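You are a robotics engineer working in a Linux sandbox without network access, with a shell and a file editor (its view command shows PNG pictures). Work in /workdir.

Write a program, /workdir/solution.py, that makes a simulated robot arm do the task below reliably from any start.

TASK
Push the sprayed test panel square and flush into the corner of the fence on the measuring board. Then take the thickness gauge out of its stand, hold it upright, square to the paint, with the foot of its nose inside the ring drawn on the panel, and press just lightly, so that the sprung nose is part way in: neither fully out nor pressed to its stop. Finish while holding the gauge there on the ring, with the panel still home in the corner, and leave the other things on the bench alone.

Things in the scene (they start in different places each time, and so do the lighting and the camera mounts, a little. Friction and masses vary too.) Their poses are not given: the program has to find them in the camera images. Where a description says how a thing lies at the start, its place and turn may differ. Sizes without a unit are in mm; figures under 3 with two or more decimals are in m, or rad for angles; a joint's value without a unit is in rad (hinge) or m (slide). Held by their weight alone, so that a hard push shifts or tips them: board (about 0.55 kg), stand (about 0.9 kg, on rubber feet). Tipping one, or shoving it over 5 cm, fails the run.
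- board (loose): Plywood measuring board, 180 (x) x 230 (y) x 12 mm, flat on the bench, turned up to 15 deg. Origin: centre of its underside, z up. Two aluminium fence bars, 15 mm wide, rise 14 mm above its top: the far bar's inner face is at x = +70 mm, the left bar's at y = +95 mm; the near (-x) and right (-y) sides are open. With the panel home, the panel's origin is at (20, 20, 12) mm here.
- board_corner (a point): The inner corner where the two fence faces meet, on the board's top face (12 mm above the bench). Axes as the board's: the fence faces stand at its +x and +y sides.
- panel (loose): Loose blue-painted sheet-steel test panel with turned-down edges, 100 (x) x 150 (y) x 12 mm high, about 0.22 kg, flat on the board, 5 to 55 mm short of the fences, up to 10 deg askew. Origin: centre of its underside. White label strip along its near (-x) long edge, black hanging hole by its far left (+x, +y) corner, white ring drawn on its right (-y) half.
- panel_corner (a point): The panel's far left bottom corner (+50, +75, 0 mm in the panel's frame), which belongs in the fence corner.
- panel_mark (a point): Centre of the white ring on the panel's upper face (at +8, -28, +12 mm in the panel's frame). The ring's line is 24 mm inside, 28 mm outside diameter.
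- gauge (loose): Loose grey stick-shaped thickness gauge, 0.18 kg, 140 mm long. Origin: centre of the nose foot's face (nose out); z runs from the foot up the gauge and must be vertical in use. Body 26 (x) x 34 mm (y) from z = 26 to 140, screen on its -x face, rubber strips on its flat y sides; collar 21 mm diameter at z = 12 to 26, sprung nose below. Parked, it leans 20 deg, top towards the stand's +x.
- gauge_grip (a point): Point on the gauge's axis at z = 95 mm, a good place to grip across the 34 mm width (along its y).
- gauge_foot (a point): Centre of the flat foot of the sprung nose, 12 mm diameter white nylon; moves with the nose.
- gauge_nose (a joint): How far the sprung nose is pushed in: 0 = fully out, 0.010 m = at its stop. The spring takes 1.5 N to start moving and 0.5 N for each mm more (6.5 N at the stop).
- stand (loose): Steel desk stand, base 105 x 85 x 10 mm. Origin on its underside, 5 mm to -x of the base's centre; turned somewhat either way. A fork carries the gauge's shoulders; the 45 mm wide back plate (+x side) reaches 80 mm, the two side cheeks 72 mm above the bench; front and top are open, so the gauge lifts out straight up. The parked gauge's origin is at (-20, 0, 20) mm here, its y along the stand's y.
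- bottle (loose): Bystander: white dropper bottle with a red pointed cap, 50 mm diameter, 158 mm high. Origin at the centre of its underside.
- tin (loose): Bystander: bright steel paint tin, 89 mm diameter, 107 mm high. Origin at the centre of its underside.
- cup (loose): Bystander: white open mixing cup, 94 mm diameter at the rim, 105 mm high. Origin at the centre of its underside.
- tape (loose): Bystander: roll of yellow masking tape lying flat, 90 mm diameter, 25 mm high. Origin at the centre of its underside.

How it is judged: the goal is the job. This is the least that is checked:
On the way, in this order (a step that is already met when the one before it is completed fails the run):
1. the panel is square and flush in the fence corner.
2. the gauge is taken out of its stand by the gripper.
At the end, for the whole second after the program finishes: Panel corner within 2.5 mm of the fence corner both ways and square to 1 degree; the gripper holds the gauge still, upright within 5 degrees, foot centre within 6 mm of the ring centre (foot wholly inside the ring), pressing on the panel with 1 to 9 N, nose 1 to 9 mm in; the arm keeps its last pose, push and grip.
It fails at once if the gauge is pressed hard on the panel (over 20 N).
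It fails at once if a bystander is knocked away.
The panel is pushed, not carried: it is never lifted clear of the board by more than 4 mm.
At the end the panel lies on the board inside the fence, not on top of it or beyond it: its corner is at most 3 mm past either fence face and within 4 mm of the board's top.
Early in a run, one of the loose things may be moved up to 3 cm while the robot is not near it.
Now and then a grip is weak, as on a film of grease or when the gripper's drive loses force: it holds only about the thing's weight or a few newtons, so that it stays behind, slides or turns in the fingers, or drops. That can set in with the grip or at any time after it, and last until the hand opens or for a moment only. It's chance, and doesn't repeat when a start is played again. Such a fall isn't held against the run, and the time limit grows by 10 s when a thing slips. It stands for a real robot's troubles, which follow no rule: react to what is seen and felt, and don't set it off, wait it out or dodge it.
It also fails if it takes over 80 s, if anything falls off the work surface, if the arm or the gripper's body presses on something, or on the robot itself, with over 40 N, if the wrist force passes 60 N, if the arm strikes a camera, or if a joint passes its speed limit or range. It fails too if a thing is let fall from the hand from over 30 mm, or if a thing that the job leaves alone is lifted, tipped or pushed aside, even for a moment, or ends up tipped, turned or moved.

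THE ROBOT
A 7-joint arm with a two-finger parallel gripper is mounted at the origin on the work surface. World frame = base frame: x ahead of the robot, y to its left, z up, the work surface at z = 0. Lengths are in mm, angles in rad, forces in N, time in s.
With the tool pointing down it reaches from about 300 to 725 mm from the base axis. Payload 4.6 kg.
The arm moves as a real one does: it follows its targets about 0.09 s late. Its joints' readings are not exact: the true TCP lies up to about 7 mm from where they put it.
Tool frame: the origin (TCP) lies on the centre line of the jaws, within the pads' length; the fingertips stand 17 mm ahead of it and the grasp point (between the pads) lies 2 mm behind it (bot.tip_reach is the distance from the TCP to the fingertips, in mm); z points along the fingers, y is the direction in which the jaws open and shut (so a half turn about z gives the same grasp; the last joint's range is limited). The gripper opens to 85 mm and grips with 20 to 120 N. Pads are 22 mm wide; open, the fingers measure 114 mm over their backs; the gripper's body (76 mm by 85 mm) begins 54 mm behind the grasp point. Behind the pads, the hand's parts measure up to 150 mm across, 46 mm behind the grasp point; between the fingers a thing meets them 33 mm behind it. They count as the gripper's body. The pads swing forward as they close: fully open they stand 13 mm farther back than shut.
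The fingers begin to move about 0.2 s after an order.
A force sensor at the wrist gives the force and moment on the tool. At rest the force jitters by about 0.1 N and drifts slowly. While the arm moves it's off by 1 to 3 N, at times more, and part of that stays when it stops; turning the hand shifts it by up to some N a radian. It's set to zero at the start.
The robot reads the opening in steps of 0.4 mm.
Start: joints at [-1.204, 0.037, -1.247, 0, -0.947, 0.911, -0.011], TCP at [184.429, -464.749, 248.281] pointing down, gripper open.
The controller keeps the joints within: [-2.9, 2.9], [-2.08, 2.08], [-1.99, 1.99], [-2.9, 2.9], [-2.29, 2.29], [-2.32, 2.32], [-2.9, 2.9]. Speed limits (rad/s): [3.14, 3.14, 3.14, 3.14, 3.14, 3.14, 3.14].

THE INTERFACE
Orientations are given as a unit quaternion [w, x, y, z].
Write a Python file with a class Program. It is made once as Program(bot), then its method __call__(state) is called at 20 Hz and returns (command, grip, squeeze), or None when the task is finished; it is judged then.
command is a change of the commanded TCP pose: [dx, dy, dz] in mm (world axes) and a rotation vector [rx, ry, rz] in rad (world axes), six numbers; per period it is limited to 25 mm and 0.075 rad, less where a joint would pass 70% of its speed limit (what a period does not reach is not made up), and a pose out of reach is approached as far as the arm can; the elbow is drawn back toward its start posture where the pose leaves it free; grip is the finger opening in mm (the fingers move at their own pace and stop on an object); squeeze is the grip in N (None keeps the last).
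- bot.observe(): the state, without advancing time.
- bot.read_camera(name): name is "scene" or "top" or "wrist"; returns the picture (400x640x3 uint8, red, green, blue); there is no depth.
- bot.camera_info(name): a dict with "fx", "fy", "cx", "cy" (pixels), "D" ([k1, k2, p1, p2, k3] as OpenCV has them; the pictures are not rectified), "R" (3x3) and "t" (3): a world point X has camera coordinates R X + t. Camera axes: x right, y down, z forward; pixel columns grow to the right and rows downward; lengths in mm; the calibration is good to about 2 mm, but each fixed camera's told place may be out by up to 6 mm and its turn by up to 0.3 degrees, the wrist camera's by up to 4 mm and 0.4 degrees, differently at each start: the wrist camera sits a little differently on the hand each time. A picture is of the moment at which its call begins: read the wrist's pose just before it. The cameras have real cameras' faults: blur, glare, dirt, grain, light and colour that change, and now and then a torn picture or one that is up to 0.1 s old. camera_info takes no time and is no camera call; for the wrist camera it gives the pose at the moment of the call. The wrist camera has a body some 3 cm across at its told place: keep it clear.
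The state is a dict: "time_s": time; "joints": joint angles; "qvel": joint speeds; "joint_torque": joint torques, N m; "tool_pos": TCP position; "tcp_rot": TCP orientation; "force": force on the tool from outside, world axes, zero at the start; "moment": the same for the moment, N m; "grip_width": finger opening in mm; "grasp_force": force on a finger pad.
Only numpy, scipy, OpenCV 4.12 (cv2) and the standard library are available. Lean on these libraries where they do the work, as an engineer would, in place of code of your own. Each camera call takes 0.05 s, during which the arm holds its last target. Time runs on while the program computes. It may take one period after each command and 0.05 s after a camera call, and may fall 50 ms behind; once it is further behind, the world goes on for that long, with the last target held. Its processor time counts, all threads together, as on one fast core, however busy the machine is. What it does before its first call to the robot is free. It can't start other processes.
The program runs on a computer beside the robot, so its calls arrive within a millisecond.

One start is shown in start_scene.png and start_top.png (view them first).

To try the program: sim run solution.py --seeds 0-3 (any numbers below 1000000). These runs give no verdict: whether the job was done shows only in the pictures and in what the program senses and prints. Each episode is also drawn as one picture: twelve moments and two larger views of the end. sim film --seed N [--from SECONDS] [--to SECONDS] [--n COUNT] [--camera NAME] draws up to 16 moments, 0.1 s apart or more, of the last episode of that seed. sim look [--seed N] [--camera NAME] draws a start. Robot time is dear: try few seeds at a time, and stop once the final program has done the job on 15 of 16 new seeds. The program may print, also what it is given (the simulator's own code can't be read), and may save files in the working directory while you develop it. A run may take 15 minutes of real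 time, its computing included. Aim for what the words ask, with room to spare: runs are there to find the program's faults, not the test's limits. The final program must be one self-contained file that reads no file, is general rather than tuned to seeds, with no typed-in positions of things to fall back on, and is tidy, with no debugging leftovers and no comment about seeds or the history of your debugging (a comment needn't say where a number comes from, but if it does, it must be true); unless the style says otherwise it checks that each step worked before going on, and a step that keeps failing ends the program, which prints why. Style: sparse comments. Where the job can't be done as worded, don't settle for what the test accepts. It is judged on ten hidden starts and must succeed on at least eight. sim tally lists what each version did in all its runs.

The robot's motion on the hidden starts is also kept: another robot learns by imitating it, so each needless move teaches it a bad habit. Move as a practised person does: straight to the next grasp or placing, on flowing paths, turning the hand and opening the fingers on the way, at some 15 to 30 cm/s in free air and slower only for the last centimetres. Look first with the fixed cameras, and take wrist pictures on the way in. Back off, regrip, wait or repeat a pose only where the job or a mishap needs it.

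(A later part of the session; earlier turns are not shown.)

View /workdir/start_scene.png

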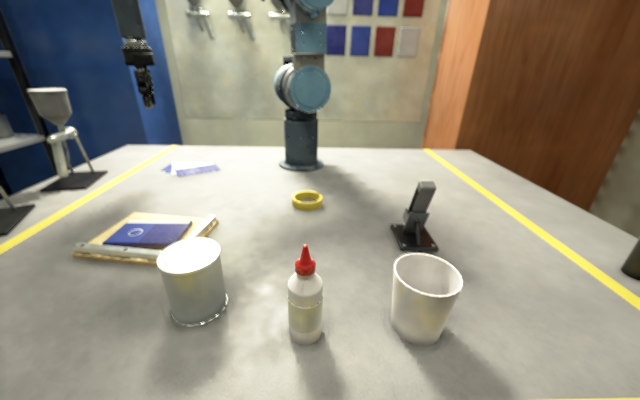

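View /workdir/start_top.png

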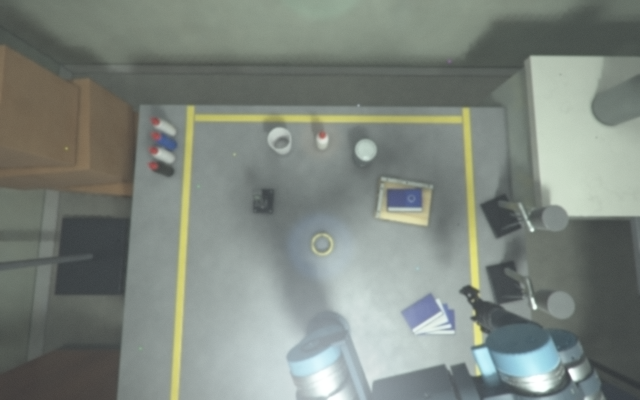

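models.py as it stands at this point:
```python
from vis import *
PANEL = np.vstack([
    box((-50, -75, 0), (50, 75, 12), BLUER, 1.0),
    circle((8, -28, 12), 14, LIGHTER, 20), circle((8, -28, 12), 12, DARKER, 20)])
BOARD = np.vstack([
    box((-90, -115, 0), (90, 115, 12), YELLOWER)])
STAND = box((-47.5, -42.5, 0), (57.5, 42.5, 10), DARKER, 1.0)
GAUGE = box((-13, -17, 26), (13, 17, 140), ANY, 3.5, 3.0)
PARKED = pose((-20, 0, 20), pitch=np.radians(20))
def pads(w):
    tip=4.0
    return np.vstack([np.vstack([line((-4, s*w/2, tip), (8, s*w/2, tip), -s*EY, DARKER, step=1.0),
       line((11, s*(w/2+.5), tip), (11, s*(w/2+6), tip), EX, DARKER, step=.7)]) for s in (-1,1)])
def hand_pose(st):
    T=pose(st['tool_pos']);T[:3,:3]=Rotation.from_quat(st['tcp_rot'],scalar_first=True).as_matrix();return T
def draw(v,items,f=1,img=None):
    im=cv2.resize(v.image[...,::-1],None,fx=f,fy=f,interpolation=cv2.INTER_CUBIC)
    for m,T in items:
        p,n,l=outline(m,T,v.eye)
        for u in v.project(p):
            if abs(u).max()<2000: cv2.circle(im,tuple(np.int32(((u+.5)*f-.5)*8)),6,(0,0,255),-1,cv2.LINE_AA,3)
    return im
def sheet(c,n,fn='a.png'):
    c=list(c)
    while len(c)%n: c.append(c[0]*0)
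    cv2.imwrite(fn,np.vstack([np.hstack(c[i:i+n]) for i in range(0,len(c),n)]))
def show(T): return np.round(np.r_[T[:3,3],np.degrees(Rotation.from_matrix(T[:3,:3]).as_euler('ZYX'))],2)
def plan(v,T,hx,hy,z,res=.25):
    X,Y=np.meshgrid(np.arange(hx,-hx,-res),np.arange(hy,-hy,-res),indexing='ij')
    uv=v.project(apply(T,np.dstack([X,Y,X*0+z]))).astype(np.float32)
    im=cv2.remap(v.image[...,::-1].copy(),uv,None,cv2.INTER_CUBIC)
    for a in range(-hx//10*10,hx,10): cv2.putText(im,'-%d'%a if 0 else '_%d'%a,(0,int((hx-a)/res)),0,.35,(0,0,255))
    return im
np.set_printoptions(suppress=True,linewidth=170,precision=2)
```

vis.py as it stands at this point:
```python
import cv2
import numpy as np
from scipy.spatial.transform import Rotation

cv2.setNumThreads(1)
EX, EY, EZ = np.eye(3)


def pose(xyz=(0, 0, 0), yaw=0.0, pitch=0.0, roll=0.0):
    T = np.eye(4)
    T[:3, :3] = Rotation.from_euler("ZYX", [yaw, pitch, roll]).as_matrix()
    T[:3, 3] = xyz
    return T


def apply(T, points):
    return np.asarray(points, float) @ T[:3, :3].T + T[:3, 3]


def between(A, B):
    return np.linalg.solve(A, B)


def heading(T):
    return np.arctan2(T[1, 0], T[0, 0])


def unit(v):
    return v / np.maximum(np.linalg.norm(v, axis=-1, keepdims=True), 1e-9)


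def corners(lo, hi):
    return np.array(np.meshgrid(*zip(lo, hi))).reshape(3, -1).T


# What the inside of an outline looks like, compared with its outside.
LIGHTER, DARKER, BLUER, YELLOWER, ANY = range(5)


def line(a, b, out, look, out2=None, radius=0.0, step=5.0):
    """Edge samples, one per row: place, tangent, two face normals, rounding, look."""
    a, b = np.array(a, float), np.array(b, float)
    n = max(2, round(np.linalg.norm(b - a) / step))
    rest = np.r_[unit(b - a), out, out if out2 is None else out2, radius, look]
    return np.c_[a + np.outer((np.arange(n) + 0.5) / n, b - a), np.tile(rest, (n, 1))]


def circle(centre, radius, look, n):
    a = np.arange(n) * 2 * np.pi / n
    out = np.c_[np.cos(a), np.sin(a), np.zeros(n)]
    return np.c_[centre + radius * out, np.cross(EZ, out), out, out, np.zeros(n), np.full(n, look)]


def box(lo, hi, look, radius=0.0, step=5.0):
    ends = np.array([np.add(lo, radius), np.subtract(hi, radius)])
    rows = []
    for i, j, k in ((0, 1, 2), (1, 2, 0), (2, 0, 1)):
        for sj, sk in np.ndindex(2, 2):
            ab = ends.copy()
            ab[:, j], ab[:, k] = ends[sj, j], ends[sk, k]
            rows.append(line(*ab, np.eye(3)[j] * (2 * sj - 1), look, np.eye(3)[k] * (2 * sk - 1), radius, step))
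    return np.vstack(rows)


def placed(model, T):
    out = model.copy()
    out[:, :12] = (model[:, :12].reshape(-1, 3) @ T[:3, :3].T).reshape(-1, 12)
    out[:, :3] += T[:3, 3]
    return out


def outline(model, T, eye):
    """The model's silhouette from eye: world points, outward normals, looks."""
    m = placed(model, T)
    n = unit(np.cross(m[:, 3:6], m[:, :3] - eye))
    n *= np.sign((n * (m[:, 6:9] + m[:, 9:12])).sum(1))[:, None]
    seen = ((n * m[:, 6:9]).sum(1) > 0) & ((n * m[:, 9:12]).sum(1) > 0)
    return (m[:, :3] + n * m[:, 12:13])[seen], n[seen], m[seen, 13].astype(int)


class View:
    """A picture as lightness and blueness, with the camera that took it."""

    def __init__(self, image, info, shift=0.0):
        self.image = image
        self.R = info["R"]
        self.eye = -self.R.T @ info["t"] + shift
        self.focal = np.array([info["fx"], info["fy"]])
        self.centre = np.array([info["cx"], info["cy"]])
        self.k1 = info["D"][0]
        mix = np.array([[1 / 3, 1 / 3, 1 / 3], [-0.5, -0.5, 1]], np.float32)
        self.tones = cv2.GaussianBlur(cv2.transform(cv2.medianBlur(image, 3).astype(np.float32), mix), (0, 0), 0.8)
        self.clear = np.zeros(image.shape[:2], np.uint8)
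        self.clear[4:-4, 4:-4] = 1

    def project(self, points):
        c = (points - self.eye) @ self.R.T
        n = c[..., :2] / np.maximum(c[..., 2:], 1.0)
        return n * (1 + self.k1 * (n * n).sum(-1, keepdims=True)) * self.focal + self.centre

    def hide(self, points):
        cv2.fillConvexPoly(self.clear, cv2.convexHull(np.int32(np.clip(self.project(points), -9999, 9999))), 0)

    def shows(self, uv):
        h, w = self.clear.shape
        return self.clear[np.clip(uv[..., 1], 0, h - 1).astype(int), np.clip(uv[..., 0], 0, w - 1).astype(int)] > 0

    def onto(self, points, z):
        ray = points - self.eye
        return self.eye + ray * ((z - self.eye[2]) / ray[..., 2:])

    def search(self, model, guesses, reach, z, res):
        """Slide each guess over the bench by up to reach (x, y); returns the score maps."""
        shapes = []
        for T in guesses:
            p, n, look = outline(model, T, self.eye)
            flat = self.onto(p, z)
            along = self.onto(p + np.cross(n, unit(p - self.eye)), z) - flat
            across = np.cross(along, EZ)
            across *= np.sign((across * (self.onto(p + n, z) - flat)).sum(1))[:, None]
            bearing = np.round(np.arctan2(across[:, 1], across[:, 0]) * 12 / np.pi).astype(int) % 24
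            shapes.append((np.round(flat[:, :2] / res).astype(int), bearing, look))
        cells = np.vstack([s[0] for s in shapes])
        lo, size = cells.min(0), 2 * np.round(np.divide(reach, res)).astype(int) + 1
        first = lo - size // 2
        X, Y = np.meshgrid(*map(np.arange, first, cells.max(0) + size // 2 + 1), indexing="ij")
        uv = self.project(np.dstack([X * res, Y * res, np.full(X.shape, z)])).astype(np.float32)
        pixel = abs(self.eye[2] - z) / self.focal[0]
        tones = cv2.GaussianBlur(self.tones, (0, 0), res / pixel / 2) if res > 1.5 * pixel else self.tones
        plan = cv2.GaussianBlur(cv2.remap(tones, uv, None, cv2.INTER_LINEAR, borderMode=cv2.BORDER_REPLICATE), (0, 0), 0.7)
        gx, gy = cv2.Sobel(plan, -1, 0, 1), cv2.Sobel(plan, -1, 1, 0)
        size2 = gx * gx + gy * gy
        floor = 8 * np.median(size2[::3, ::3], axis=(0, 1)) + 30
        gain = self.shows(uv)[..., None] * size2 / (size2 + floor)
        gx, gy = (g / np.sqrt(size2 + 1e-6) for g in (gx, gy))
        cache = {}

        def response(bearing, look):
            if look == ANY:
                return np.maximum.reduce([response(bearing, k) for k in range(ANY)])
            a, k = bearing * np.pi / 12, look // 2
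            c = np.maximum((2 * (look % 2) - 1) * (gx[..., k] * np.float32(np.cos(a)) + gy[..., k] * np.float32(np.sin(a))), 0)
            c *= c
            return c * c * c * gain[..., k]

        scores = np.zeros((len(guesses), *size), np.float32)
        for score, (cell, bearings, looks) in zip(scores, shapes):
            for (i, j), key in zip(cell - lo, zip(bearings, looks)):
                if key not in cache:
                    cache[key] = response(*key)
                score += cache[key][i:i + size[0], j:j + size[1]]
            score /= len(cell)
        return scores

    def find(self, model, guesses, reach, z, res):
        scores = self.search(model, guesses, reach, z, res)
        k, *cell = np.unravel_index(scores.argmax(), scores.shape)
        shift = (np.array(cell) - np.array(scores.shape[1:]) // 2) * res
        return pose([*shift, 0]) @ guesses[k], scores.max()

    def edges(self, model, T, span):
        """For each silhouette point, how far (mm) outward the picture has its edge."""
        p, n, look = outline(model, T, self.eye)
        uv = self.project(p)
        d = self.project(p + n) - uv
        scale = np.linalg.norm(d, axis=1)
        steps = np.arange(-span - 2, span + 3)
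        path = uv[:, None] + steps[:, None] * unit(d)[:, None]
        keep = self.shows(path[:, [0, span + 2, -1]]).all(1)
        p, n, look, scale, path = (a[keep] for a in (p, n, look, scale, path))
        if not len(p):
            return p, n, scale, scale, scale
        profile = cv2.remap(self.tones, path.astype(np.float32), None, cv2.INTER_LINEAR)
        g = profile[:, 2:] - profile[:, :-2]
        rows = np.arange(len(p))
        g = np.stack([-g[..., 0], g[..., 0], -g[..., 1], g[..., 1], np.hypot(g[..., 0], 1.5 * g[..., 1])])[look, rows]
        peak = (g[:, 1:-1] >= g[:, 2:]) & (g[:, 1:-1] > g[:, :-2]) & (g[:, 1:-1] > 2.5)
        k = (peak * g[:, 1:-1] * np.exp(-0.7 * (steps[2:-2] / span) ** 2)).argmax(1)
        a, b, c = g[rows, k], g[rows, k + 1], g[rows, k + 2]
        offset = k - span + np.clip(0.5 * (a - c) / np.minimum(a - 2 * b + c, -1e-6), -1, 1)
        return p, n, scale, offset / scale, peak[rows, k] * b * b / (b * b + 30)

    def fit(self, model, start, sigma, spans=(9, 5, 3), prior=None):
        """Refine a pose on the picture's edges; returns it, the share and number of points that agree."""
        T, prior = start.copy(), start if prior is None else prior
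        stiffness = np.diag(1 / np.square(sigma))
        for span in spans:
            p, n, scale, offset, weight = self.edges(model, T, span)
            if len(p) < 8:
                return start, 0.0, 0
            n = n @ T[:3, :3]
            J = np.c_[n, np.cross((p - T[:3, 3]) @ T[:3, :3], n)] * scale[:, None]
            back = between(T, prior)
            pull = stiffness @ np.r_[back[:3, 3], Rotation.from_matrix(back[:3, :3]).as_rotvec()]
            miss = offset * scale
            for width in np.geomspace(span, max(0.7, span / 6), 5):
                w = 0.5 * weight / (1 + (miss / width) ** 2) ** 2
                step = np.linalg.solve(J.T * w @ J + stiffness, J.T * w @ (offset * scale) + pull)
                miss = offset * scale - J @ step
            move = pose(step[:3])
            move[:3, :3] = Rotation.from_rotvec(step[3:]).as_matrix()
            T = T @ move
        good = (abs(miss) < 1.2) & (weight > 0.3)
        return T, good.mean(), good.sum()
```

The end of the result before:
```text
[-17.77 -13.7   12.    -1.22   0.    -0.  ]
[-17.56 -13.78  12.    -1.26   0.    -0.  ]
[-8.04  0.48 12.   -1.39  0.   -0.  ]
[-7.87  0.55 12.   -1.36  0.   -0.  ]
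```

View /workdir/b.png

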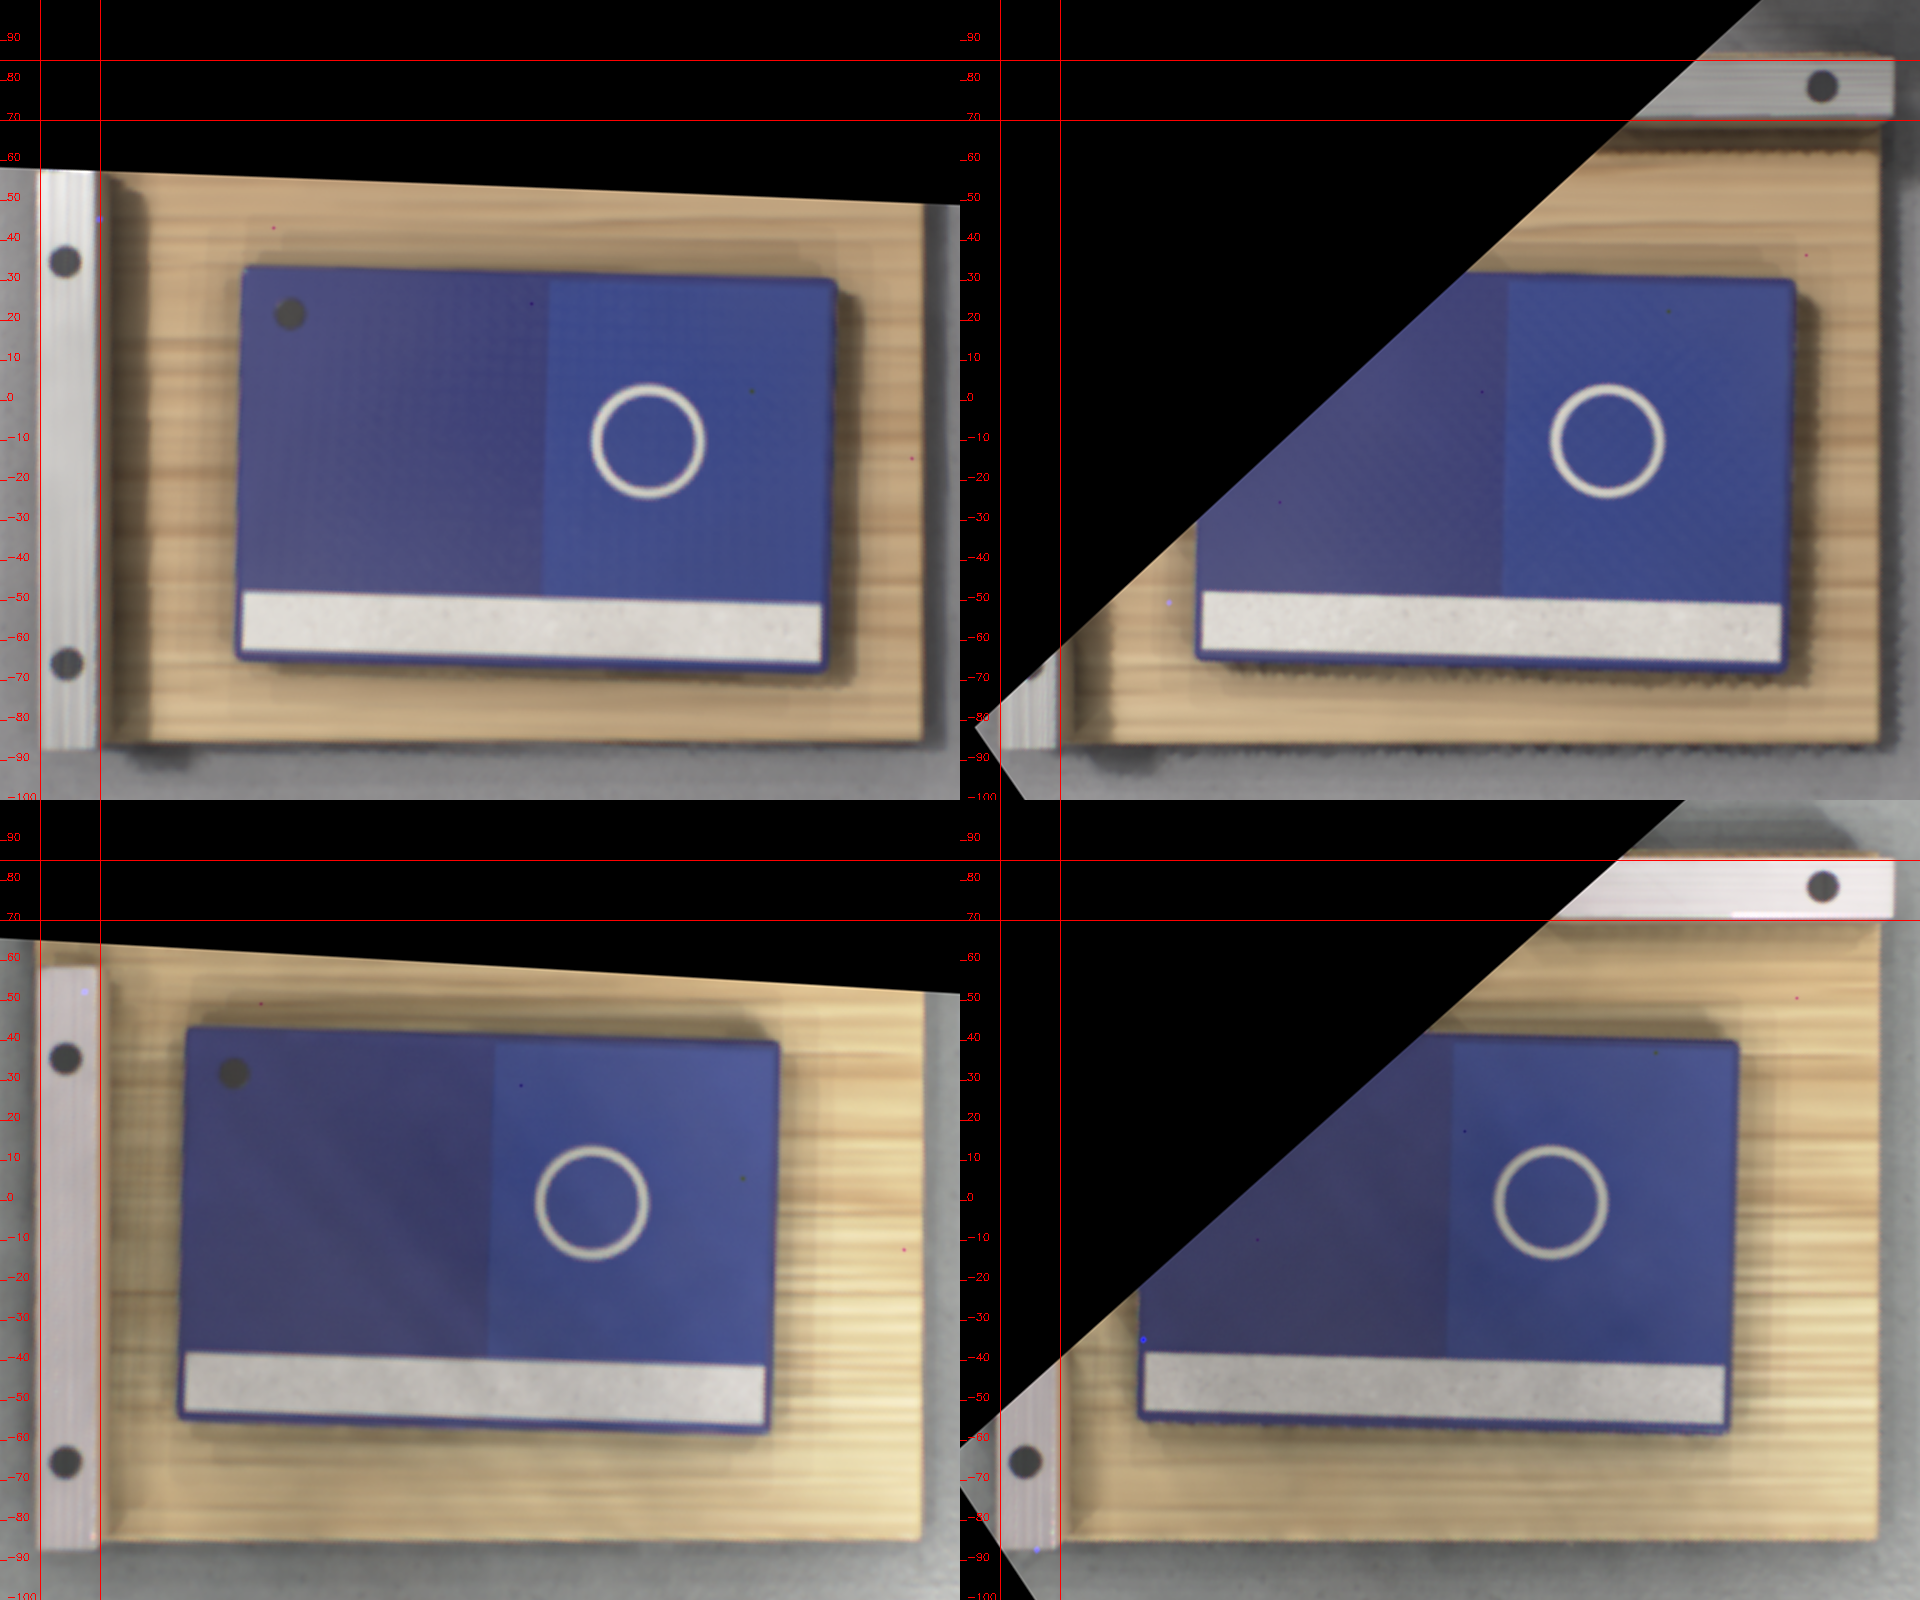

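```bash
cd /workdir; python3 - <<'E'
s=open('models.py').read()
a=s.index('PANEL =');b=s.index('def pads')
s=s[:a]+'''PANEL = np.vstack([
    box((-50, -75, 0), (50, 75, 12), BLUER, 1.0),
    circle((8, -28, 12), 14, LIGHTER, 20), circle((8, -28, 12), 12, DARKER, 20),
    line((-32, -70, 12), (-32, 70, 12), EX, LIGHTER), line((-47, -70, 12), (-47, 70, 12), -EX, LIGHTER)])
BOARD = np.vstack([
    line((-89.5, -112, 12), (-89.5, 88, 12), -EX, YELLOWER), line((-87, -114.5, 12), (62, -114.5, 12), -EY, YELLOWER),
    *[line((x, -112, 26), (x, 108, 26), s * EX, ANY, step=8) for x, s in ((70, -1), (85, 1))],
    *[line((-85, y, 26), (55, y, 26), s * EY, ANY, step=8) for y, s in ((95, -1), (110, 1))],
    *[circle((*c, 26), 4, DARKER, 8) for c in ((-66, 102.5), (34, 102.5), (77.5, -95), (77.5, 0), (77.5, 95))]])
def screws(r,n): return np.vstack([circle((x, y, 10.5), r, LIGHTER, n) for x in (-37, 47) for y in (-33, 33)])
BASE = box((-47.5, -42.5, 0), (57.5, 42.5, 10), DARKER, 1.0)
STAND = np.vstack([BASE, screws(4.2, 12)])
GAUGE = box((-13, -17, 26), (13, 17, 140), ANY, 3.5, 3.0)
PARKED = pose((-20, 0, 20), pitch=np.radians(20))
UPPER = placed(GAUGE[GAUGE[:, 2] > 72], PARKED)
'''+s[b:]
open('models.py','w').write(s)
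E
cat > t4.py <<'E'
from models import *
import pickle,time,glob
from scipy.ndimage import maximum_filter
c=[]
U=UPPER.copy()
for f in sorted(glob.glob('d/p[12]*')):
    log,pics=pickle.load(open(f,'rb'))
    t=time.time()
    v=View(pics[0][4],pics[0][3]); w=View(pics[1][4],pics[1][3])
    P,sp=v.find(PANEL[::3],[pose((550,0,12),a) for a in np.radians(np.arange(-24,25,6))],(200,400),24,4)
    Ps=[v.find(PANEL,[P@pose(yaw=a+b) for a in np.radians([-3,0,3])],(9,9),24,3) for b in (0,np.pi)]
    t1=time.time()
    v.hide(apply(P,corners((-80,-105,0),(80,105,12))))
    yaws=np.radians(np.arange(-72,73,8))
    M=np.vstack([BASE[::2],screws(5.5,6)])
    sc=v.search(M,[pose((550,0,0),a) for a in yaws],(200,400),10,4)
    m=sc.max(0); pk=np.argwhere(m==maximum_filter(m,15)); pk=pk[np.argsort(-m[tuple(pk.T)])[:3]]
    out=[];t2=time.time()
    for i,j in pk:
        S=pose((350+4*i,-400+4*j,0),yaws[sc[:,i,j].argmax()])
        Sg,sg=w.find(U[::2],[S],(28,16),130,4); Sb,sb=w.find(BASE,[S],(16,12),10,4)
        out.append((m[i,j],sg,sb,S,Sg))
    print(f,np.round([p[1] for p in Ps],2),[np.round(o[:3],2) for o in out],np.round([t1-t,t2-t1,time.time()-t2],3))
    S,Sg=max(out,key=lambda o:sum(o[:3]))[3:]
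    c.append(np.hstack([draw(v,[(PANEL[::2],P),(M,S)],1.2)[140:330,280:540],draw(w,[(BASE,S),(U[::2],Sg)])[130:320,120:520]]))
sheet(c,3)
E
python3 t4.py
```

View /workdir/a.png

```text
d/p1_4210.pkl [0.36 0.19] [array([0.52, 0.79, 0.36], dtype=float32), array([0.26, 0.3 , 0.2 ], dtype=float32), array([0.21, 0.21, 0.17], dtype=float32)] [0.09 0.08 0.02]
d/p1_4223.pkl [0.48 0.23] [array([0.49, 0.7 , 0.28], dtype=float32), array([0.34, 0.32, 0.09], dtype=float32), array([0.32, 0.47, 0.19], dtype=float32)] [0.08 0.08 0.03]
d/p2_3019.pkl [0.34 0.18] [array([0.44, 0.7 , 0.28], dtype=float32), array([0.32, 0.12, 0.06], dtype=float32), array([0.22, 0.37, 0.11], dtype=float32)] [0.08 0.07 0.02]
d/p2_3440.pkl [0.39 0.19] [array([0.45, 0.81, 0.2 ], dtype=float32), array([0.29, 0.22, 0.23], dtype=float32), array([0.27, 0.58, 0.09], dtype=float32)] [0.08 0.08 0.02]
d/p2_3471.pkl [0.23 0.24] [array([0.5 , 0.11, 0.2 ], dtype=float32), array([0.47, 0.24, 0.07], dtype=float32), array([0.45, 0.62, 0.27], dtype=float32)] [0.08 0.08 0.02]
d/p2_3670.pkl [0.37 0.18] [array([0.44, 0.16, 0.34], dtype=float32), array([0.43, 0.74, 0.4 ], dtype=float32), array([0.4 , 0.19, 0.05], dtype=float32)] [0.08 0.08 0.03]
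d/p2_4294.pkl [0.38 0.21] [array([0.41, 0.81, 0.33], dtype=float32), array([0.2 , 0.25, 0.2 ], dtype=float32), array([0.19, 0.3 , 0.15], dtype=float32)] [0.08 0.08 0.02]
d/p2_4867.pkl [0.33 0.16] [array([0.43, 0.34, 0.29], dtype=float32), array([0.43, 0.68, 0.5 ], dtype=float32), array([0.38, 0.29, 0.18], dtype=float32)] [0.09 0.07 0.02]
d/p2_5107.pkl [0.38 0.18] [array([0.48, 0.92, 0.4 ], dtype=float32), array([0.26, 0.3 , 0.15], dtype=float32), array([0.23, 0.33, 0.05], dtype=float32)] [0.08 0.07 0.03]
d/p2_5447.pkl [0.32 0.18] [array([0.39, 0.83, 0.29], dtype=float32), array([0.18, 0.22, 0.17], dtype=float32), array([0.16, 0.08, 0.19], dtype=float32)] [0.09 0.08 0.02]
d/p2_5529.pkl [0.25 0.31] [array([0.43, 0.88, 0.2 ], dtype=float32), array([0.4 , 0.28, 0.47], dtype=float32), array([0.37, 0.39, 0.17], dtype=float32)] [0.08 0.08 0.03]
d/p2_6001.pkl [0.42 0.21] [array([0.46, 0.27, 0.22], dtype=float32), array([0.43, 0.63, 0.15], dtype=float32), array([0.32, 0.43, 0.15], dtype=float32)] [0.09 0.08 0.02]
d/p2_648.pkl [0.45 0.2 ] [array([0.44, 0.66, 0.22], dtype=float32), array([0.42, 0.42, 0.31], dtype=float32), array([0.4 , 0.46, 0.  ], dtype=float32)] [0.09 0.07 0.03]
d/p2_718.pkl [0.44 0.23] [array([0.46, 0.91, 0.39], dtype=float32), array([0.41, 0.15, 0.28], dtype=float32), array([0.4 , 0.26, 0.03], dtype=float32)] [0.08 0.07 0.02]
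```

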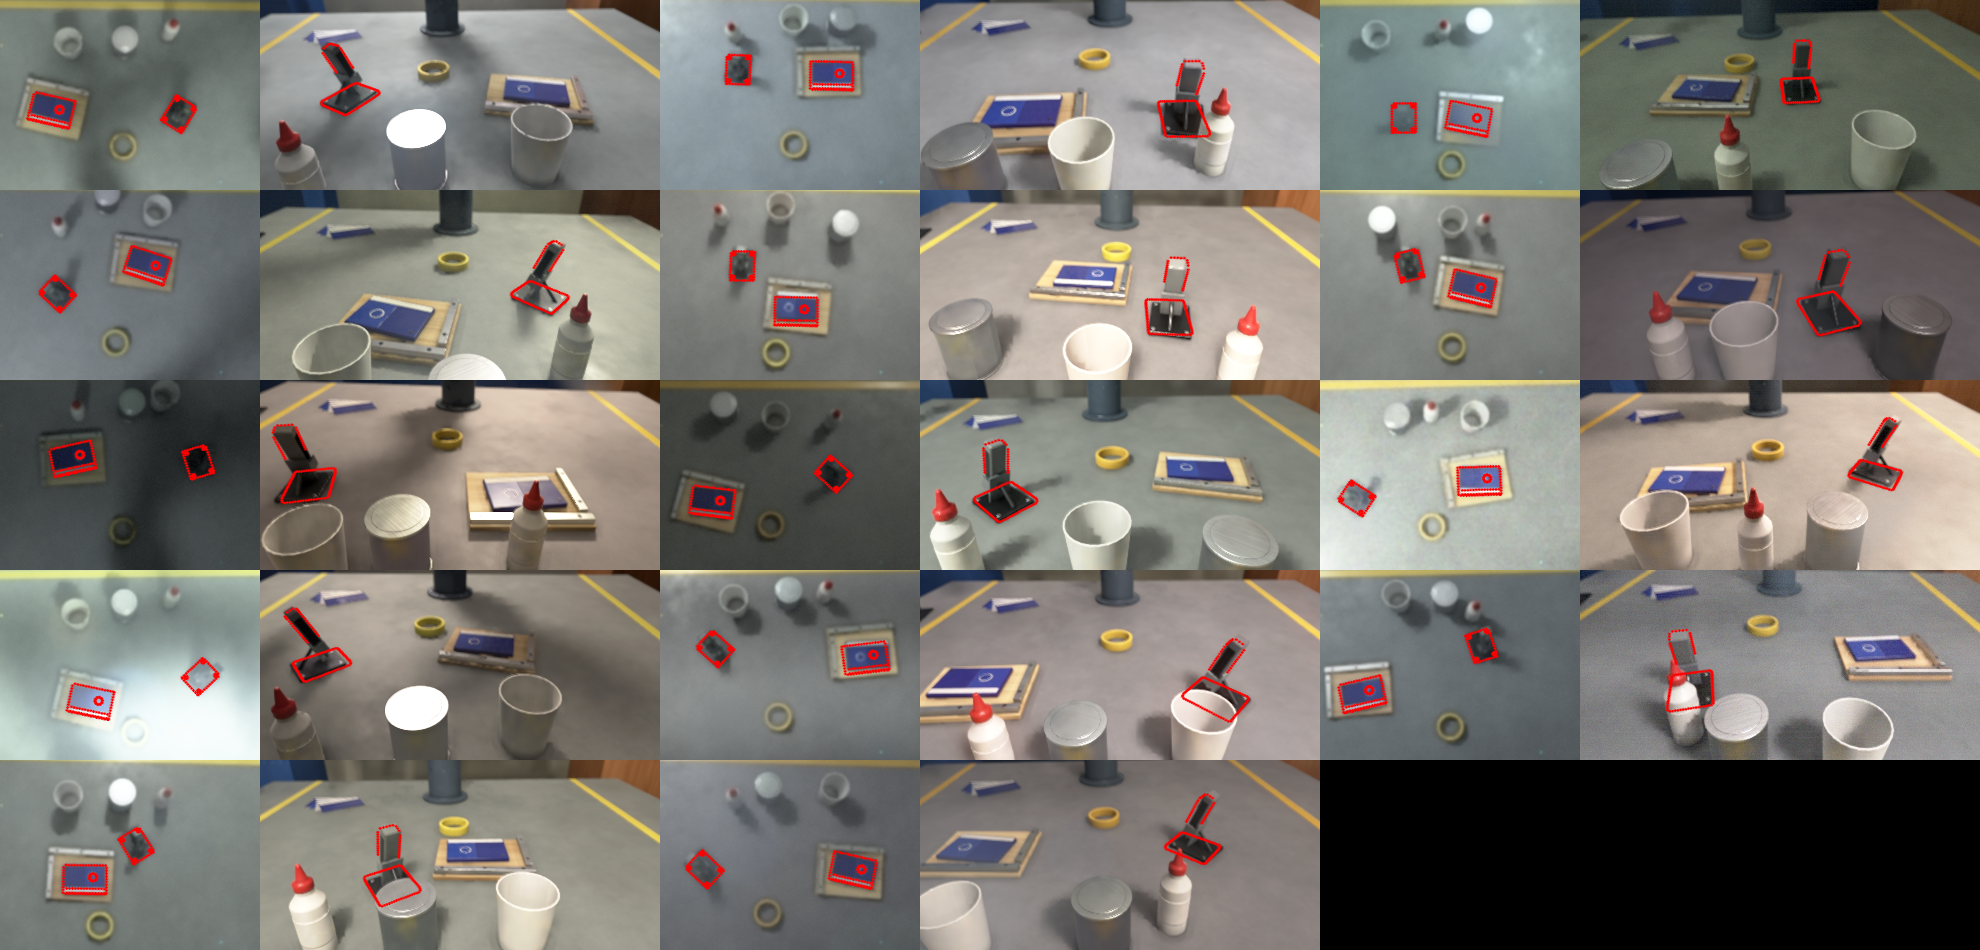

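```bash
cd /workdir; cat > main.py <<'E'


RING = (8, -28, 12)
HOME = pose((20, 20, 12))
PARKED = pose((-20, 0, 20), pitch=np.radians(20))
DOWN = pose(roll=np.pi)
GRIP_HEIGHT = 115.0

PANEL = np.vstack([
    box((-50, -75, 0), (50, 75, 12), BLUER, 1.0),
    circle(RING, 14, LIGHTER, 20), circle(RING, 12, DARKER, 20),
    line((-32, -70, 12), (-32, 70, 12), EX, LIGHTER), line((-47, -70, 12), (-47, 70, 12), -EX, LIGHTER)])
PAINT = box((-41, -75, 11), (41, 75, 12), BLUER, step=10)
BOARD = np.vstack([
    line((-89.5, -112, 12), (-89.5, 88, 12), -EX, YELLOWER),
    line((-87, -114.5, 12), (62, -114.5, 12), -EY, YELLOWER),
    *[line((x, -112, 26), (x, 108, 26), s * EX, ANY, step=8) for x, s in ((70, -1), (85, 1))],
    *[line((-85, y, 26), (55, y, 26), s * EY, ANY, step=8) for y, s in ((95, -1), (110, 1))],
    *[circle((*c, 26), 4, DARKER, 8) for c in ((-66, 102.5), (34, 102.5), (77.5, -95), (77.5, 0), (77.5, 95))]])
BASE = box((-47.5, -42.5, 0), (57.5, 42.5, 10), DARKER, 1.0)
SCREWS = [(x, y, 10.5) for x in (-37, 47) for y in (-33, 33)]
STAND = np.vstack([BASE, *[circle(c, 4.2, LIGHTER, 12) for c in SCREWS]])
STAND_AFAR = np.vstack([BASE[::2], *[circle(c, 5.5, LIGHTER, 6) for c in SCREWS]])
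GAUGE = box((-13, -17, 26), (13, 17, 140), ANY, 3.5, 3.0)
GAUGE_TOP = placed(GAUGE[GAUGE[:, 2] > 72], PARKED)
GAUGE_BULK = corners((-15, -19, 24), (15, 19, 141))
OPEN_PADS = np.vstack([
    *[line((-4, s * 42.7, 4), (8, s * 42.7, 4), -s * EY, DARKER, step=1.0) for s in (-1, 1)],
    *[line((11, s * 43.2, 4), (11, s * 48.7, 4), EX, DARKER, step=0.7) for s in (-1, 1)]])

RESTING = (20, 20, 8, 0.008, 0.008, 0.2)
IN_HAND = (6, 0.5, 10, 0.005, 0.1, 0.008)

PERIOD = 0.05
LAG = 0.09
FAST = 280.0
ACCEL = 700.0
METRIC = np.array([1, 1, 1, 280, 280, 280.0])


class Failed(Exception):
    pass


def tip_length(opening):
    """From the TCP to the fingertips, which swing forward as they close."""
    return np.interp(opening, (0, 20, 34, 50, 60, 70, 85), (17, 16.8, 15.9, 13.8, 11.8, 9.2, 4))


def to_pose(q):
    return pose(q[:3], *q[3:]) @ DOWN


def to_q(T, near_yaw=0.0):
    yaw, pitch, roll = Rotation.from_matrix((T @ DOWN)[:3, :3]).as_euler("ZYX")
    return np.r_[T[:3, 3], near_yaw + wrap(yaw - near_yaw), pitch, roll]


def wrap(angle):
    return (angle + np.pi) % (2 * np.pi) - np.pi


def level(T):
    return pose(T[:3, 3], heading(T))


def raised(q, height):
    return q + np.r_[0, 0, height, 0, 0, 0]


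def stretch(hand):
    """Shoulder to wrist, as a share of the arm's length."""
    return np.linalg.norm(apply(hand, (0, 0, -351)) - (0, 0, 295)) / 812


def turned(T, degrees):
    return [T @ pose(yaw=a) for a in np.radians(degrees)]


class Track:
    """A thing's pose: the middle one of its last three sightings, which drops a stale picture."""

    def __init__(self, T, centre=(0, 0, 0)):
        self.T, self.centre, self.seen = T, centre, []

    def add(self, T):
        self.seen = self.seen[-2:] + [T]
        p = np.array([apply(S, self.centre) for S in self.seen])
        spread = np.linalg.norm(p[:, None] - p, axis=2).sum(1)
        self.T = self.seen[np.argmin(spread - 1e-3 * np.arange(len(p)))]

    def sure(self, within=3.0):
        return sum(np.linalg.norm(apply(S, self.centre) - apply(self.T, self.centre)) < within for S in self.seen) >= 2


class Program:
    def __init__(self, bot):
        self.bot = bot
        self.q = None
        self.opening, self.squeeze = 85.0, 60.0
        self.watch, self.watch_gap, self.look_at, self.look_next = None, 0.2, 0.0, False
        self.forces = deque(maxlen=40)
        self.pad_offsets = []
        self.held = None
        self.steps = self.job()

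    def __call__(self, state):
        self.read(state)
        if self.q is None:
            self.q = to_q(self.hand)
        before = to_pose(self.q)
        looked = self.look_next and self.watch is not None
        if looked:
            self.look_at = self.time + self.watch_gap
            self.watch(self.wrist_view())
        self.look_next = self.watch is not None and self.time + PERIOD * (1.5 + looked) > self.look_at
        # A picture holds the arm for a period: the steps on either side make up for it.
        self.dt = PERIOD * (1 + 0.5 * looked + 0.5 * self.look_next)
        try:
            next(self.steps)
        except StopIteration:
            return None
        except Failed as why:
            print("Giving up:", why)
            return None
        after = to_pose(self.q)
        turn = Rotation.from_matrix(after[:3, :3] @ before[:3, :3].T).as_rotvec()
        return np.r_[after[:3, 3] - before[:3, 3], turn], self.opening, self.squeeze

    def read(self, state):
        self.time, self.width = state["time_s"], state["grip_width"]
        self.hand = pose(state["tool_pos"])
        self.hand[:3, :3] = Rotation.from_quat(state["tcp_rot"], scalar_first=True).as_matrix()
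        self.forces.append(np.array(state["force"]))

    def force(self, n):
        return np.mean(list(self.forces)[-n:], axis=0)

    # Motion

    def wait(self, seconds):
        end = self.time + seconds
        while self.time < end - 0.01:
            yield

    def move(self, route, until=None):
        """Follow a spline whose (pose, speed) control points route() keeps up to date.

        Returns True if until(way left) cut it short.
        """
        def points():
            return np.array([start] + [q for q, _ in route()])

        start = self.q.copy()
        control = points()
        speeds = [v for _, v in route()]
        degree = min(2, len(control) - 1)
        knots = np.r_[[0] * degree, np.linspace(0, 1, len(control) - degree + 1), [1] * degree]
        u = np.linspace(0, 1, 240)
        basis = BSpline.design_matrix(u, knots, degree).toarray()
        limit = basis @ np.r_[speeds[0], speeds]
        at, speed, aim = 0.0, 0.0, control.copy()
        while True:
            blend = 1 - np.exp(-self.dt / 0.07)
            goal = points()
            aim += blend * (goal - aim)
            control += blend * (aim - control)
            path = basis @ control
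            legs = np.diff(path * METRIC, axis=0)
            lengths = np.linalg.norm(legs, axis=1) + 1e-9
            s = np.r_[0, np.cumsum(lengths)]
            bend = np.linalg.norm(np.diff(unit(legs), axis=0), axis=1) / lengths[1:]
            cap = np.minimum(limit ** 2, np.r_[np.inf, np.maximum(1.5 * ACCEL / (bend + 1e-9), 400), 0])
            cap = np.minimum.accumulate((cap + 2 * ACCEL * s)[::-1])[::-1] - 2 * ACCEL * s
            way = np.interp(at, u, s)
            for _ in range(5):
                speed = min(speed + ACCEL * self.dt / 5, np.sqrt(max(np.interp(way, s, cap), 25)))
                way = min(way + speed * self.dt / 5, s[-1])
            at = np.interp(way, s, u)
            self.q = np.array([np.interp(at, u, column) for column in path.T])
            yield
            if until and until(s[-1] - way):
                return True
            if way >= s[-1] and np.abs((goal - control)[-1] * METRIC).max() < 0.8:
                return False

    # Seeing

    def fixed_view(self, name):
        return View(self.bot.read_camera(name), self.bot.camera_info(name))

    def wrist_view(self, calibrate=False):
        info, hand = self.bot.camera_info("wrist"), self.hand
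        view = View(self.bot.read_camera("wrist"), info)
        if self.width > 85 and len(self.pad_offsets) < 5:
            pads, share, _ = view.fit(OPEN_PADS, hand, (3, 3, 3, 1e-4, 1e-4, 1e-4), (24, 12, 5, 3))
            if share > 0.55:
                self.pad_offsets.append(between(hand, pads)[:3, 3])
        if self.pad_offsets:
            view.eye = view.eye - hand[:3, :3] @ np.median(self.pad_offsets, axis=0)
        half, tip = self.width / 2, tip_length(self.width)
        for side in (-1, 1):
            finger = np.vstack([corners((-12, half - 1, tip - 40), (12, half + 9, tip + 1)),
                                corners((-20, half + 2, tip - 55), (20, half + 30, tip - 28))])
            view.hide(apply(hand, finger * (1, side, 1)))
        return view

    def survey(self):
        """Find the panel and the stand in the fixed cameras, anywhere within reach ahead."""
        top, scene = self.fixed_view("top"), self.fixed_view("scene")
        middle, reach = pose((540, 0, 0)), (200, 400)
        paint, score = top.find(PAINT, turned(middle @ pose((0, 0, 12)), range(-28, 29, 7)), reach, 24, 4)
        paint = top.fit(PAINT, paint, (10, 10, 0.01, 1e-5, 1e-5, 0.1), (3, 2))[0]
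        if score < 0.4:
            return False
        ways = [T @ pose((-9, 0, 0)) for T in turned(paint, (0, 180))]
        marks = (circle(RING, 13, ANY, 16)[:, :3], line((-40, -65, 12), (-40, 65, 12), EX, ANY)[:, :3])
        panel = max(ways, key=lambda T: sum(top.whiteness(apply(T, m)) for m in marks))

        top.hide(apply(panel, corners((-80, -105, 0), (80, 105, 12))))
        guesses = turned(middle, range(-72, 73, 8))
        scores = top.search(STAND_AFAR, guesses, reach, 10, 4)
        best = scores.max(0)
        peaks = np.argwhere(best == maximum_filter(best, 15))
        found = []
        for i, j in sorted(peaks, key=lambda c: -best[tuple(c)])[:4]:
            T = pose((4 * i - reach[0], 4 * j - reach[1], 0)) @ guesses[scores[:, i, j].argmax()]
            gauge = scene.search(GAUGE_TOP[::2], [T], (28, 16), 130, 4).max()
            base = scene.search(BASE, [T], (16, 12), 10, 4).max()
            found.append((1.5 * best[i, j] + gauge + 0.5 * base, T))
        score, stand = max(found, key=lambda f: f[0])
        self.panel, self.stand = Track(panel), Track(stand, apply(PARKED, (0, 0, GRIP_HEIGHT)))
        self.seats = deque(maxlen=3)
        return score > 0.9

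    def see_panel(self, view):
        panel = self.panel.T
        if view.shows(view.project(apply(panel, PANEL[:, :3]))).mean() < (0.2 if self.panel.seen else 0.55):
            return
        share = 0
        if self.panel.seen:
            panel, share, count = view.fit(PANEL, panel, RESTING, (12, 6, 3))
        if share < 0.7:
            panel, _ = view.find(PANEL[::2], turned(level(self.panel.T), (-6, -3, 0, 3, 6)), (45, 45), 24, 2.5)
            panel, share, count = view.fit(PANEL, panel, RESTING)
        if share < 0.7 or count < 40:
            return
        self.panel.add(panel)
        self.see_board(view, panel)

    def see_board(self, view, panel):
        """Measure how the panel sits on the board, both from the same picture."""
        under = (20, 20, 0.4, 0.002, 0.002, 0.2)
        share = 0
        if self.seats:
            guess = panel @ np.linalg.inv(self.seat())
            if view.shows(view.project(apply(guess, BOARD[:, :3]))).sum() < 60:
                return
            board, share, count = view.fit(BOARD, guess, under, (6, 4, 3))
        if share < 0.6:
            facing = panel if abs(heading(panel)) < np.pi / 2 else panel @ pose(yaw=np.pi)
            board, _ = view.find(BOARD, turned(facing @ pose((15, 15, -12)), range(-12, 13, 3)), (50, 50), 18, 2.5)
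            board, share, count = view.fit(BOARD, board, under)
        if share >= 0.6 and count >= 45:
            seat = between(board, panel)
            self.seats.append(np.r_[seat[:2, 3], wrap(heading(seat) - np.pi / 2) + np.pi / 2])

    def seat(self):
        x, y, yaw = np.median(self.seats, axis=0)
        return pose((x, y, 12), yaw)

    def is_home(self):
        x, y, _ = apply(self.seat(), (50, 75, 0))
        return abs(x - 70) < 1.6 and abs(y - 95) < 1.6 and abs(heading(self.seat())) < np.radians(0.7)

    def see_stand(self, view):
        def model(T):
            bulk = np.vstack([apply(T @ PARKED, GAUGE_BULK), apply(T, corners((-30, -24, 10), (22, 24, 80)))])
            hull = Delaunay(view.project(bulk))
            return np.vstack([STAND[hull.find_simplex(view.project(apply(T, STAND[:, :3]))) < 0], GAUGE_TOP])

        stand = self.stand.T
        if view.shows(view.project(apply(stand, STAND[:, :3]))).mean() < (0.4 if self.stand.seen else 0.7):
            return
        share = 0
        if self.stand.seen:
            stand, share, count = view.fit(model(stand), stand, RESTING, (12, 6, 3))
        if share < 0.6:
            stand, _ = view.find(STAND, turned(level(self.stand.T), range(-12, 13, 3)), (48, 48), 10, 2)
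            stand, share, count = view.fit(model(stand), stand, RESTING)
        if share >= 0.6 and count >= 40:
            self.stand.add(stand)

    def see_carried(self, view):
        gauge, share, count = view.fit(GAUGE, self.hand @ self.held.T, IN_HAND, (12, 6, 3))
        if share > 0.5:
            self.held.add(between(self.hand, gauge))
        view.hide(apply(self.hand @ self.held.T, GAUGE_BULK))
        self.see_panel(view)

    # The job

    def job(self):
        if not any(self.survey() for _ in range(3)):
            raise Failed("the panel or the stand is not to be seen")
        for _ in range(3):
            self.wrist_view()
        yield from self.push_home()
        yield from self.take_gauge()
        yield from self.press()

    def straddle(self, panel, back=0.0, height=0.0):
        """The open hand astride the panel's near right corner, a finger against each edge."""
        reach = 22.4 - back
        x, y, z = apply(panel, (reach - 50, reach - 75, 5))
        return np.array([x, y, z + tip_length(85) + height, heading(panel) + np.pi / 4, 0, 0])

    def push_home(self):
        def approach():
            at = self.straddle(self.panel.T, 6)
            mid = np.r_[(start[:2] + at[:2]) / 2, 250, at[3:] * 0.6 + start[3:] * 0.4]
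            return [(mid, FAST), (raised(at, 210), FAST), (raised(at, 60), 150), (raised(at, 14), 80), (at, 50)]

        start = self.q.copy()
        self.watch = self.see_panel
        yield from self.move(approach)
        self.watch = None
        home = self.panel.T @ between(self.seat(), HOME)
        print('seat', show(self.seat()), 'panel', show(self.panel.T), 'pads', self.pad_offsets)
        first, last = self.q.copy(), self.straddle(home, -2.0)
        near = self.straddle(home, 4)
        yield from self.move(lambda: [((first + near) / 2, 100), (near, 20), (last, 15)])
        yield from self.wait(0.1)
        self.panel = Track(home)
        self.panel.add(home)
        self.seats.clear()
        self.seats.append(np.r_[HOME[:2, 3], 0])

    def take_gauge(self):
        def grasp(back=0.0):
            gauge = self.stand.T @ PARKED
            return to_q(gauge @ pose((0, 0, GRIP_HEIGHT), pitch=-lean) @ DOWN @ pose((0, 0, 19 - tip_length(34) - back)))

        def route():
            above = grasp(130)
            return [(start + np.r_[off, 4, 0, 0, 0], 60), (start + np.r_[off, 90, 0, 0, 0], 250), (start + np.r_[off, 230, 0, 0, 0], FAST),
                    (above, FAST), (grasp(60), 120), (grasp(25), 80), (grasp(), 60)]

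        def look(view):
            if np.linalg.norm(self.hand[:2, 3] - start[:2]) < 40:
                self.see_panel(view)
                print(round(self.time,2), 'seat', self.seats[-1], self.is_home())
            else:
                self.see_stand(view)

        for lean in np.radians(np.arange(0, 31, 2)):
            if max(stretch(to_pose(grasp(back))) for back in (0, 110)) < 0.955:
                break
        print('lean', np.degrees(lean))
        start = self.q.copy()
        off = -4 * to_pose(start)[:2, 0]
        self.watch = look
        def until(left):
            if left < 200:
                self.opening = 62
        yield from self.move(route, until)
        self.watch = None
        self.opening = 20
        yield from self.wait(0.55)
        self.held = Track(between(self.hand, self.stand.T @ PARKED))
        print('held', show(self.held.T), self.width)

    def press(self):
        def holding(gauge):
            return to_q(gauge @ np.linalg.inv(self.held.T))

        def over_ring(height):
            return holding(pose(apply(self.panel.T, RING) + height * EZ, yaw))

        def route():
            return [(holding(pose((0, 0, 20)) @ parked), 120), (holding(pose(parked[:3, 3] + 60 * EZ, yaw, 0.15)), 200),
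                    (holding(pose(parked[:3, 3] + 105 * EZ, yaw)), FAST),
                    (over_ring(95), FAST), (over_ring(30), 100), (over_ring(6), 40)]

        parked = self.hand @ self.held.T
        yaw = heading(parked)
        self.watch = self.see_carried
        yield from self.move(route)
        yield from self.wait(0.4)
        self.watch = None
        print('held', show(self.held.T), 'seat', self.seats[-1], 'panel', show(self.panel.T))
        rest = self.force(4)
        yield from self.move(lambda: [(over_ring(-9), 12)], lambda left: self.force(2)[2] - rest[2] > 3.0)
        yield from self.wait(0.4)
        print('press', self.force(5) - rest, apply(self.hand @ self.held.T, (0, 0, 0)) - apply(self.panel.T, RING))
E
python3 - <<'E'
s=open('/workdir/vis.py').read()
s=s.replace('''import cv2
import numpy as np
''','''from collections import deque

import cv2
import numpy as np
from scipy.interpolate import BSpline
from scipy.ndimage import maximum_filter
from scipy.spatial import Delaunay
''').replace('''    def onto(self''','''    def whiteness(self, points):
        uv = self.project(points).astype(np.float32)[None]
        return cv2.remap(self.tones, uv, None, cv2.INTER_LINEAR)[0].mean(0) @ (1, 0.3)

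    def onto(self''')
open('/workdir/vis.py','w').write(s)
E
cat > hook.py <<'E'


import pickle, os, traceback
np.set_printoptions(suppress=True,linewidth=170,precision=2)
def show(T): return np.round(np.r_[T[:3,3],np.degrees(Rotation.from_matrix(T[:3,:3]).as_euler('ZYX'))],2)
_fit=View.fit
_ev=[]
def _f(self,model,*a,**k):
    r=_fit(self,model,*a,**k)
    name=next((n for n in ('PANEL','BOARD','GAUGE','OPEN_PADS','PAINT') if globals()[n] is model),'other')
    _ev.append((getattr(self,'idx',-1),name,model if name=='other' else None,r[0],r[1],r[2],self.eye.copy())); return r
View.fit=_f
class _Bot:
    def __init__(s,b,p): s.b=b; s.p=p; s.tip_reach=b.tip_reach
    def observe(s): return s.b.observe()
    def camera_info(s,n): return s.b.camera_info(n)
    def read_camera(s,n):
        st=s.b.observe(); ci=s.b.camera_info(n); im=s.b.read_camera(n)
        s.p.pics.append((n,n,st,ci,im)); View.idx=len(s.p.pics)-1; return im
_P=Program
class Program(_P):
    def __init__(s,bot):
        s.log=[]; s.pics=[]; _P.__init__(s,_Bot(bot,s))
    def __call__(s,st):
        s.log.append(dict(st,q=np.r_[st['tool_pos'],0,0,0] if s.q is None else s.q.copy()))
        try: r=_P.__call__(s,st)
        except Exception: traceback.print_exc(); print(traceback.format_exc()); r=None
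        if r is None:
            for n in ('wrist','scene'): s.bot.read_camera(n)
            fn='/workdir/d/r_%d.pkl'%int(abs(s.bot.camera_info('top')['t'][0])*100); print(fn)
            pickle.dump((s.log,s.pics,_ev),open(fn,'wb'))
        return r
E
cat > mk.sh <<'E'
cat vis.py main.py > solution.py; cat solution.py $1 hook.py > dev.py
E
cat > rev.py <<'E'
import sys,pickle
from dev import *
from models import draw,sheet,hand_pose
log,pics,ev=pickle.load(open(sys.argv[1],'rb'))
t0,t1=(float(sys.argv[2]),float(sys.argv[3])) if len(sys.argv)>3 else (0,99)
c=[]
for i,(tag,n,st,ci,im) in enumerate(pics):
    if not t0<=st['time_s']<=t1: continue
    E=[e for e in ev if e[0]==i]; H=hand_pose(st)
    last={e[1]:e for e in E}
    k=np.searchsorted([l['time_s'] for l in log],st['time_s']); k=min(max(k,1),len(log)-1)
    sp=np.linalg.norm(log[k]['tool_pos']-log[k-1]['tool_pos'])/(log[k]['time_s']-log[k-1]['time_s'])
    if E: print(i,'%.2f z%.0f v%.0f'%(st['time_s'],H[2,3],sp),' | '.join('%s%d %s %.2f %d'%(e[1][:2],sum(x[1]==e[1] for x in E),show(between(H,e[3]) if e[1] in('GAUGE','OPEN_PADS') else between(e[3],last['PANEL'][3]) if e[1]=='BOARD' else e[3]).round(1),e[4],e[5]) for e in last.values()))
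    if E or n=='wrist' or i>len(pics)-3:
        v=View(im,ci)
        if E: v.eye=E[-1][6]
        d=draw(v,[(e[2] if e[2] is not None else globals()[e[1]],e[3]) for e in last.values()]); cv2.putText(d,'%d %.2f'%(i,st['time_s']),(3,20),0,.7,(0,255,255),2); c.append(d)
N=int(sys.argv[4]) if len(sys.argv)>4 else 24
if len(c)>N: c=[c[int(k)] for k in np.linspace(0,len(c)-1,N)]
sheet([cv2.resize(x,None,fx=.75,fy=.75,interpolation=cv2.INTER_AREA) for x in c],4,'b.png')
E
sh mk.sh; sim run dev.py --seeds 4
```

```text
seed 4: ran (18.18 s, 0.13 s of it while the program computed)
  peaks (forces smoothed over 0.04 s; joint_speed as a share of its limit): {'wrist_N': 4.17, 'joint_speed': 0.39}
  printed:
    seat [-7.12  1.57 12.   -1.42  0.    0.  ] panel [528.79 247.73  12.52 -13.1    0.12  -0.26] pads [array([-1.47,  0.54,  3.27]), array([-1.41,  0.54,  3.25]), array([-1.4 ,  0.54,  3.25]), array([-1.47,  0.53,  3.31]), array([-1.76,  0.62,  4.15])]
    lean 0.0
    6.23 seat [20. 20.  0.] True
    6.43 seat [20. 20.  0.] True
    6.63 seat [20. 20.  0.] True
    6.83 seat [20. 20.  0.] True
    7.03 seat [20. 20.  0.] True
    7.23 seat [19.59 19.43  0.  ] True
    7.43 seat [19.59 19.43  0.  ] True
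    held [   0.07   -0.12  112.34    0.01   -0.04 -180.  ] 33.495
    held [ -4.78  -1.23 117.95   0.17  -4.24 179.8 ] seat [19.01 20.67 -0.  ] panel [562.92 262.93  16.82 -12.    -0.43   0.63]
    press [-0.17  0.37  2.  ] [-0.01 -0.27 -8.97]
    /workdir/d/r_4210.pkl
seed 4 drawn, picture: /workdir/pics/film_17_4.png
1 run
```

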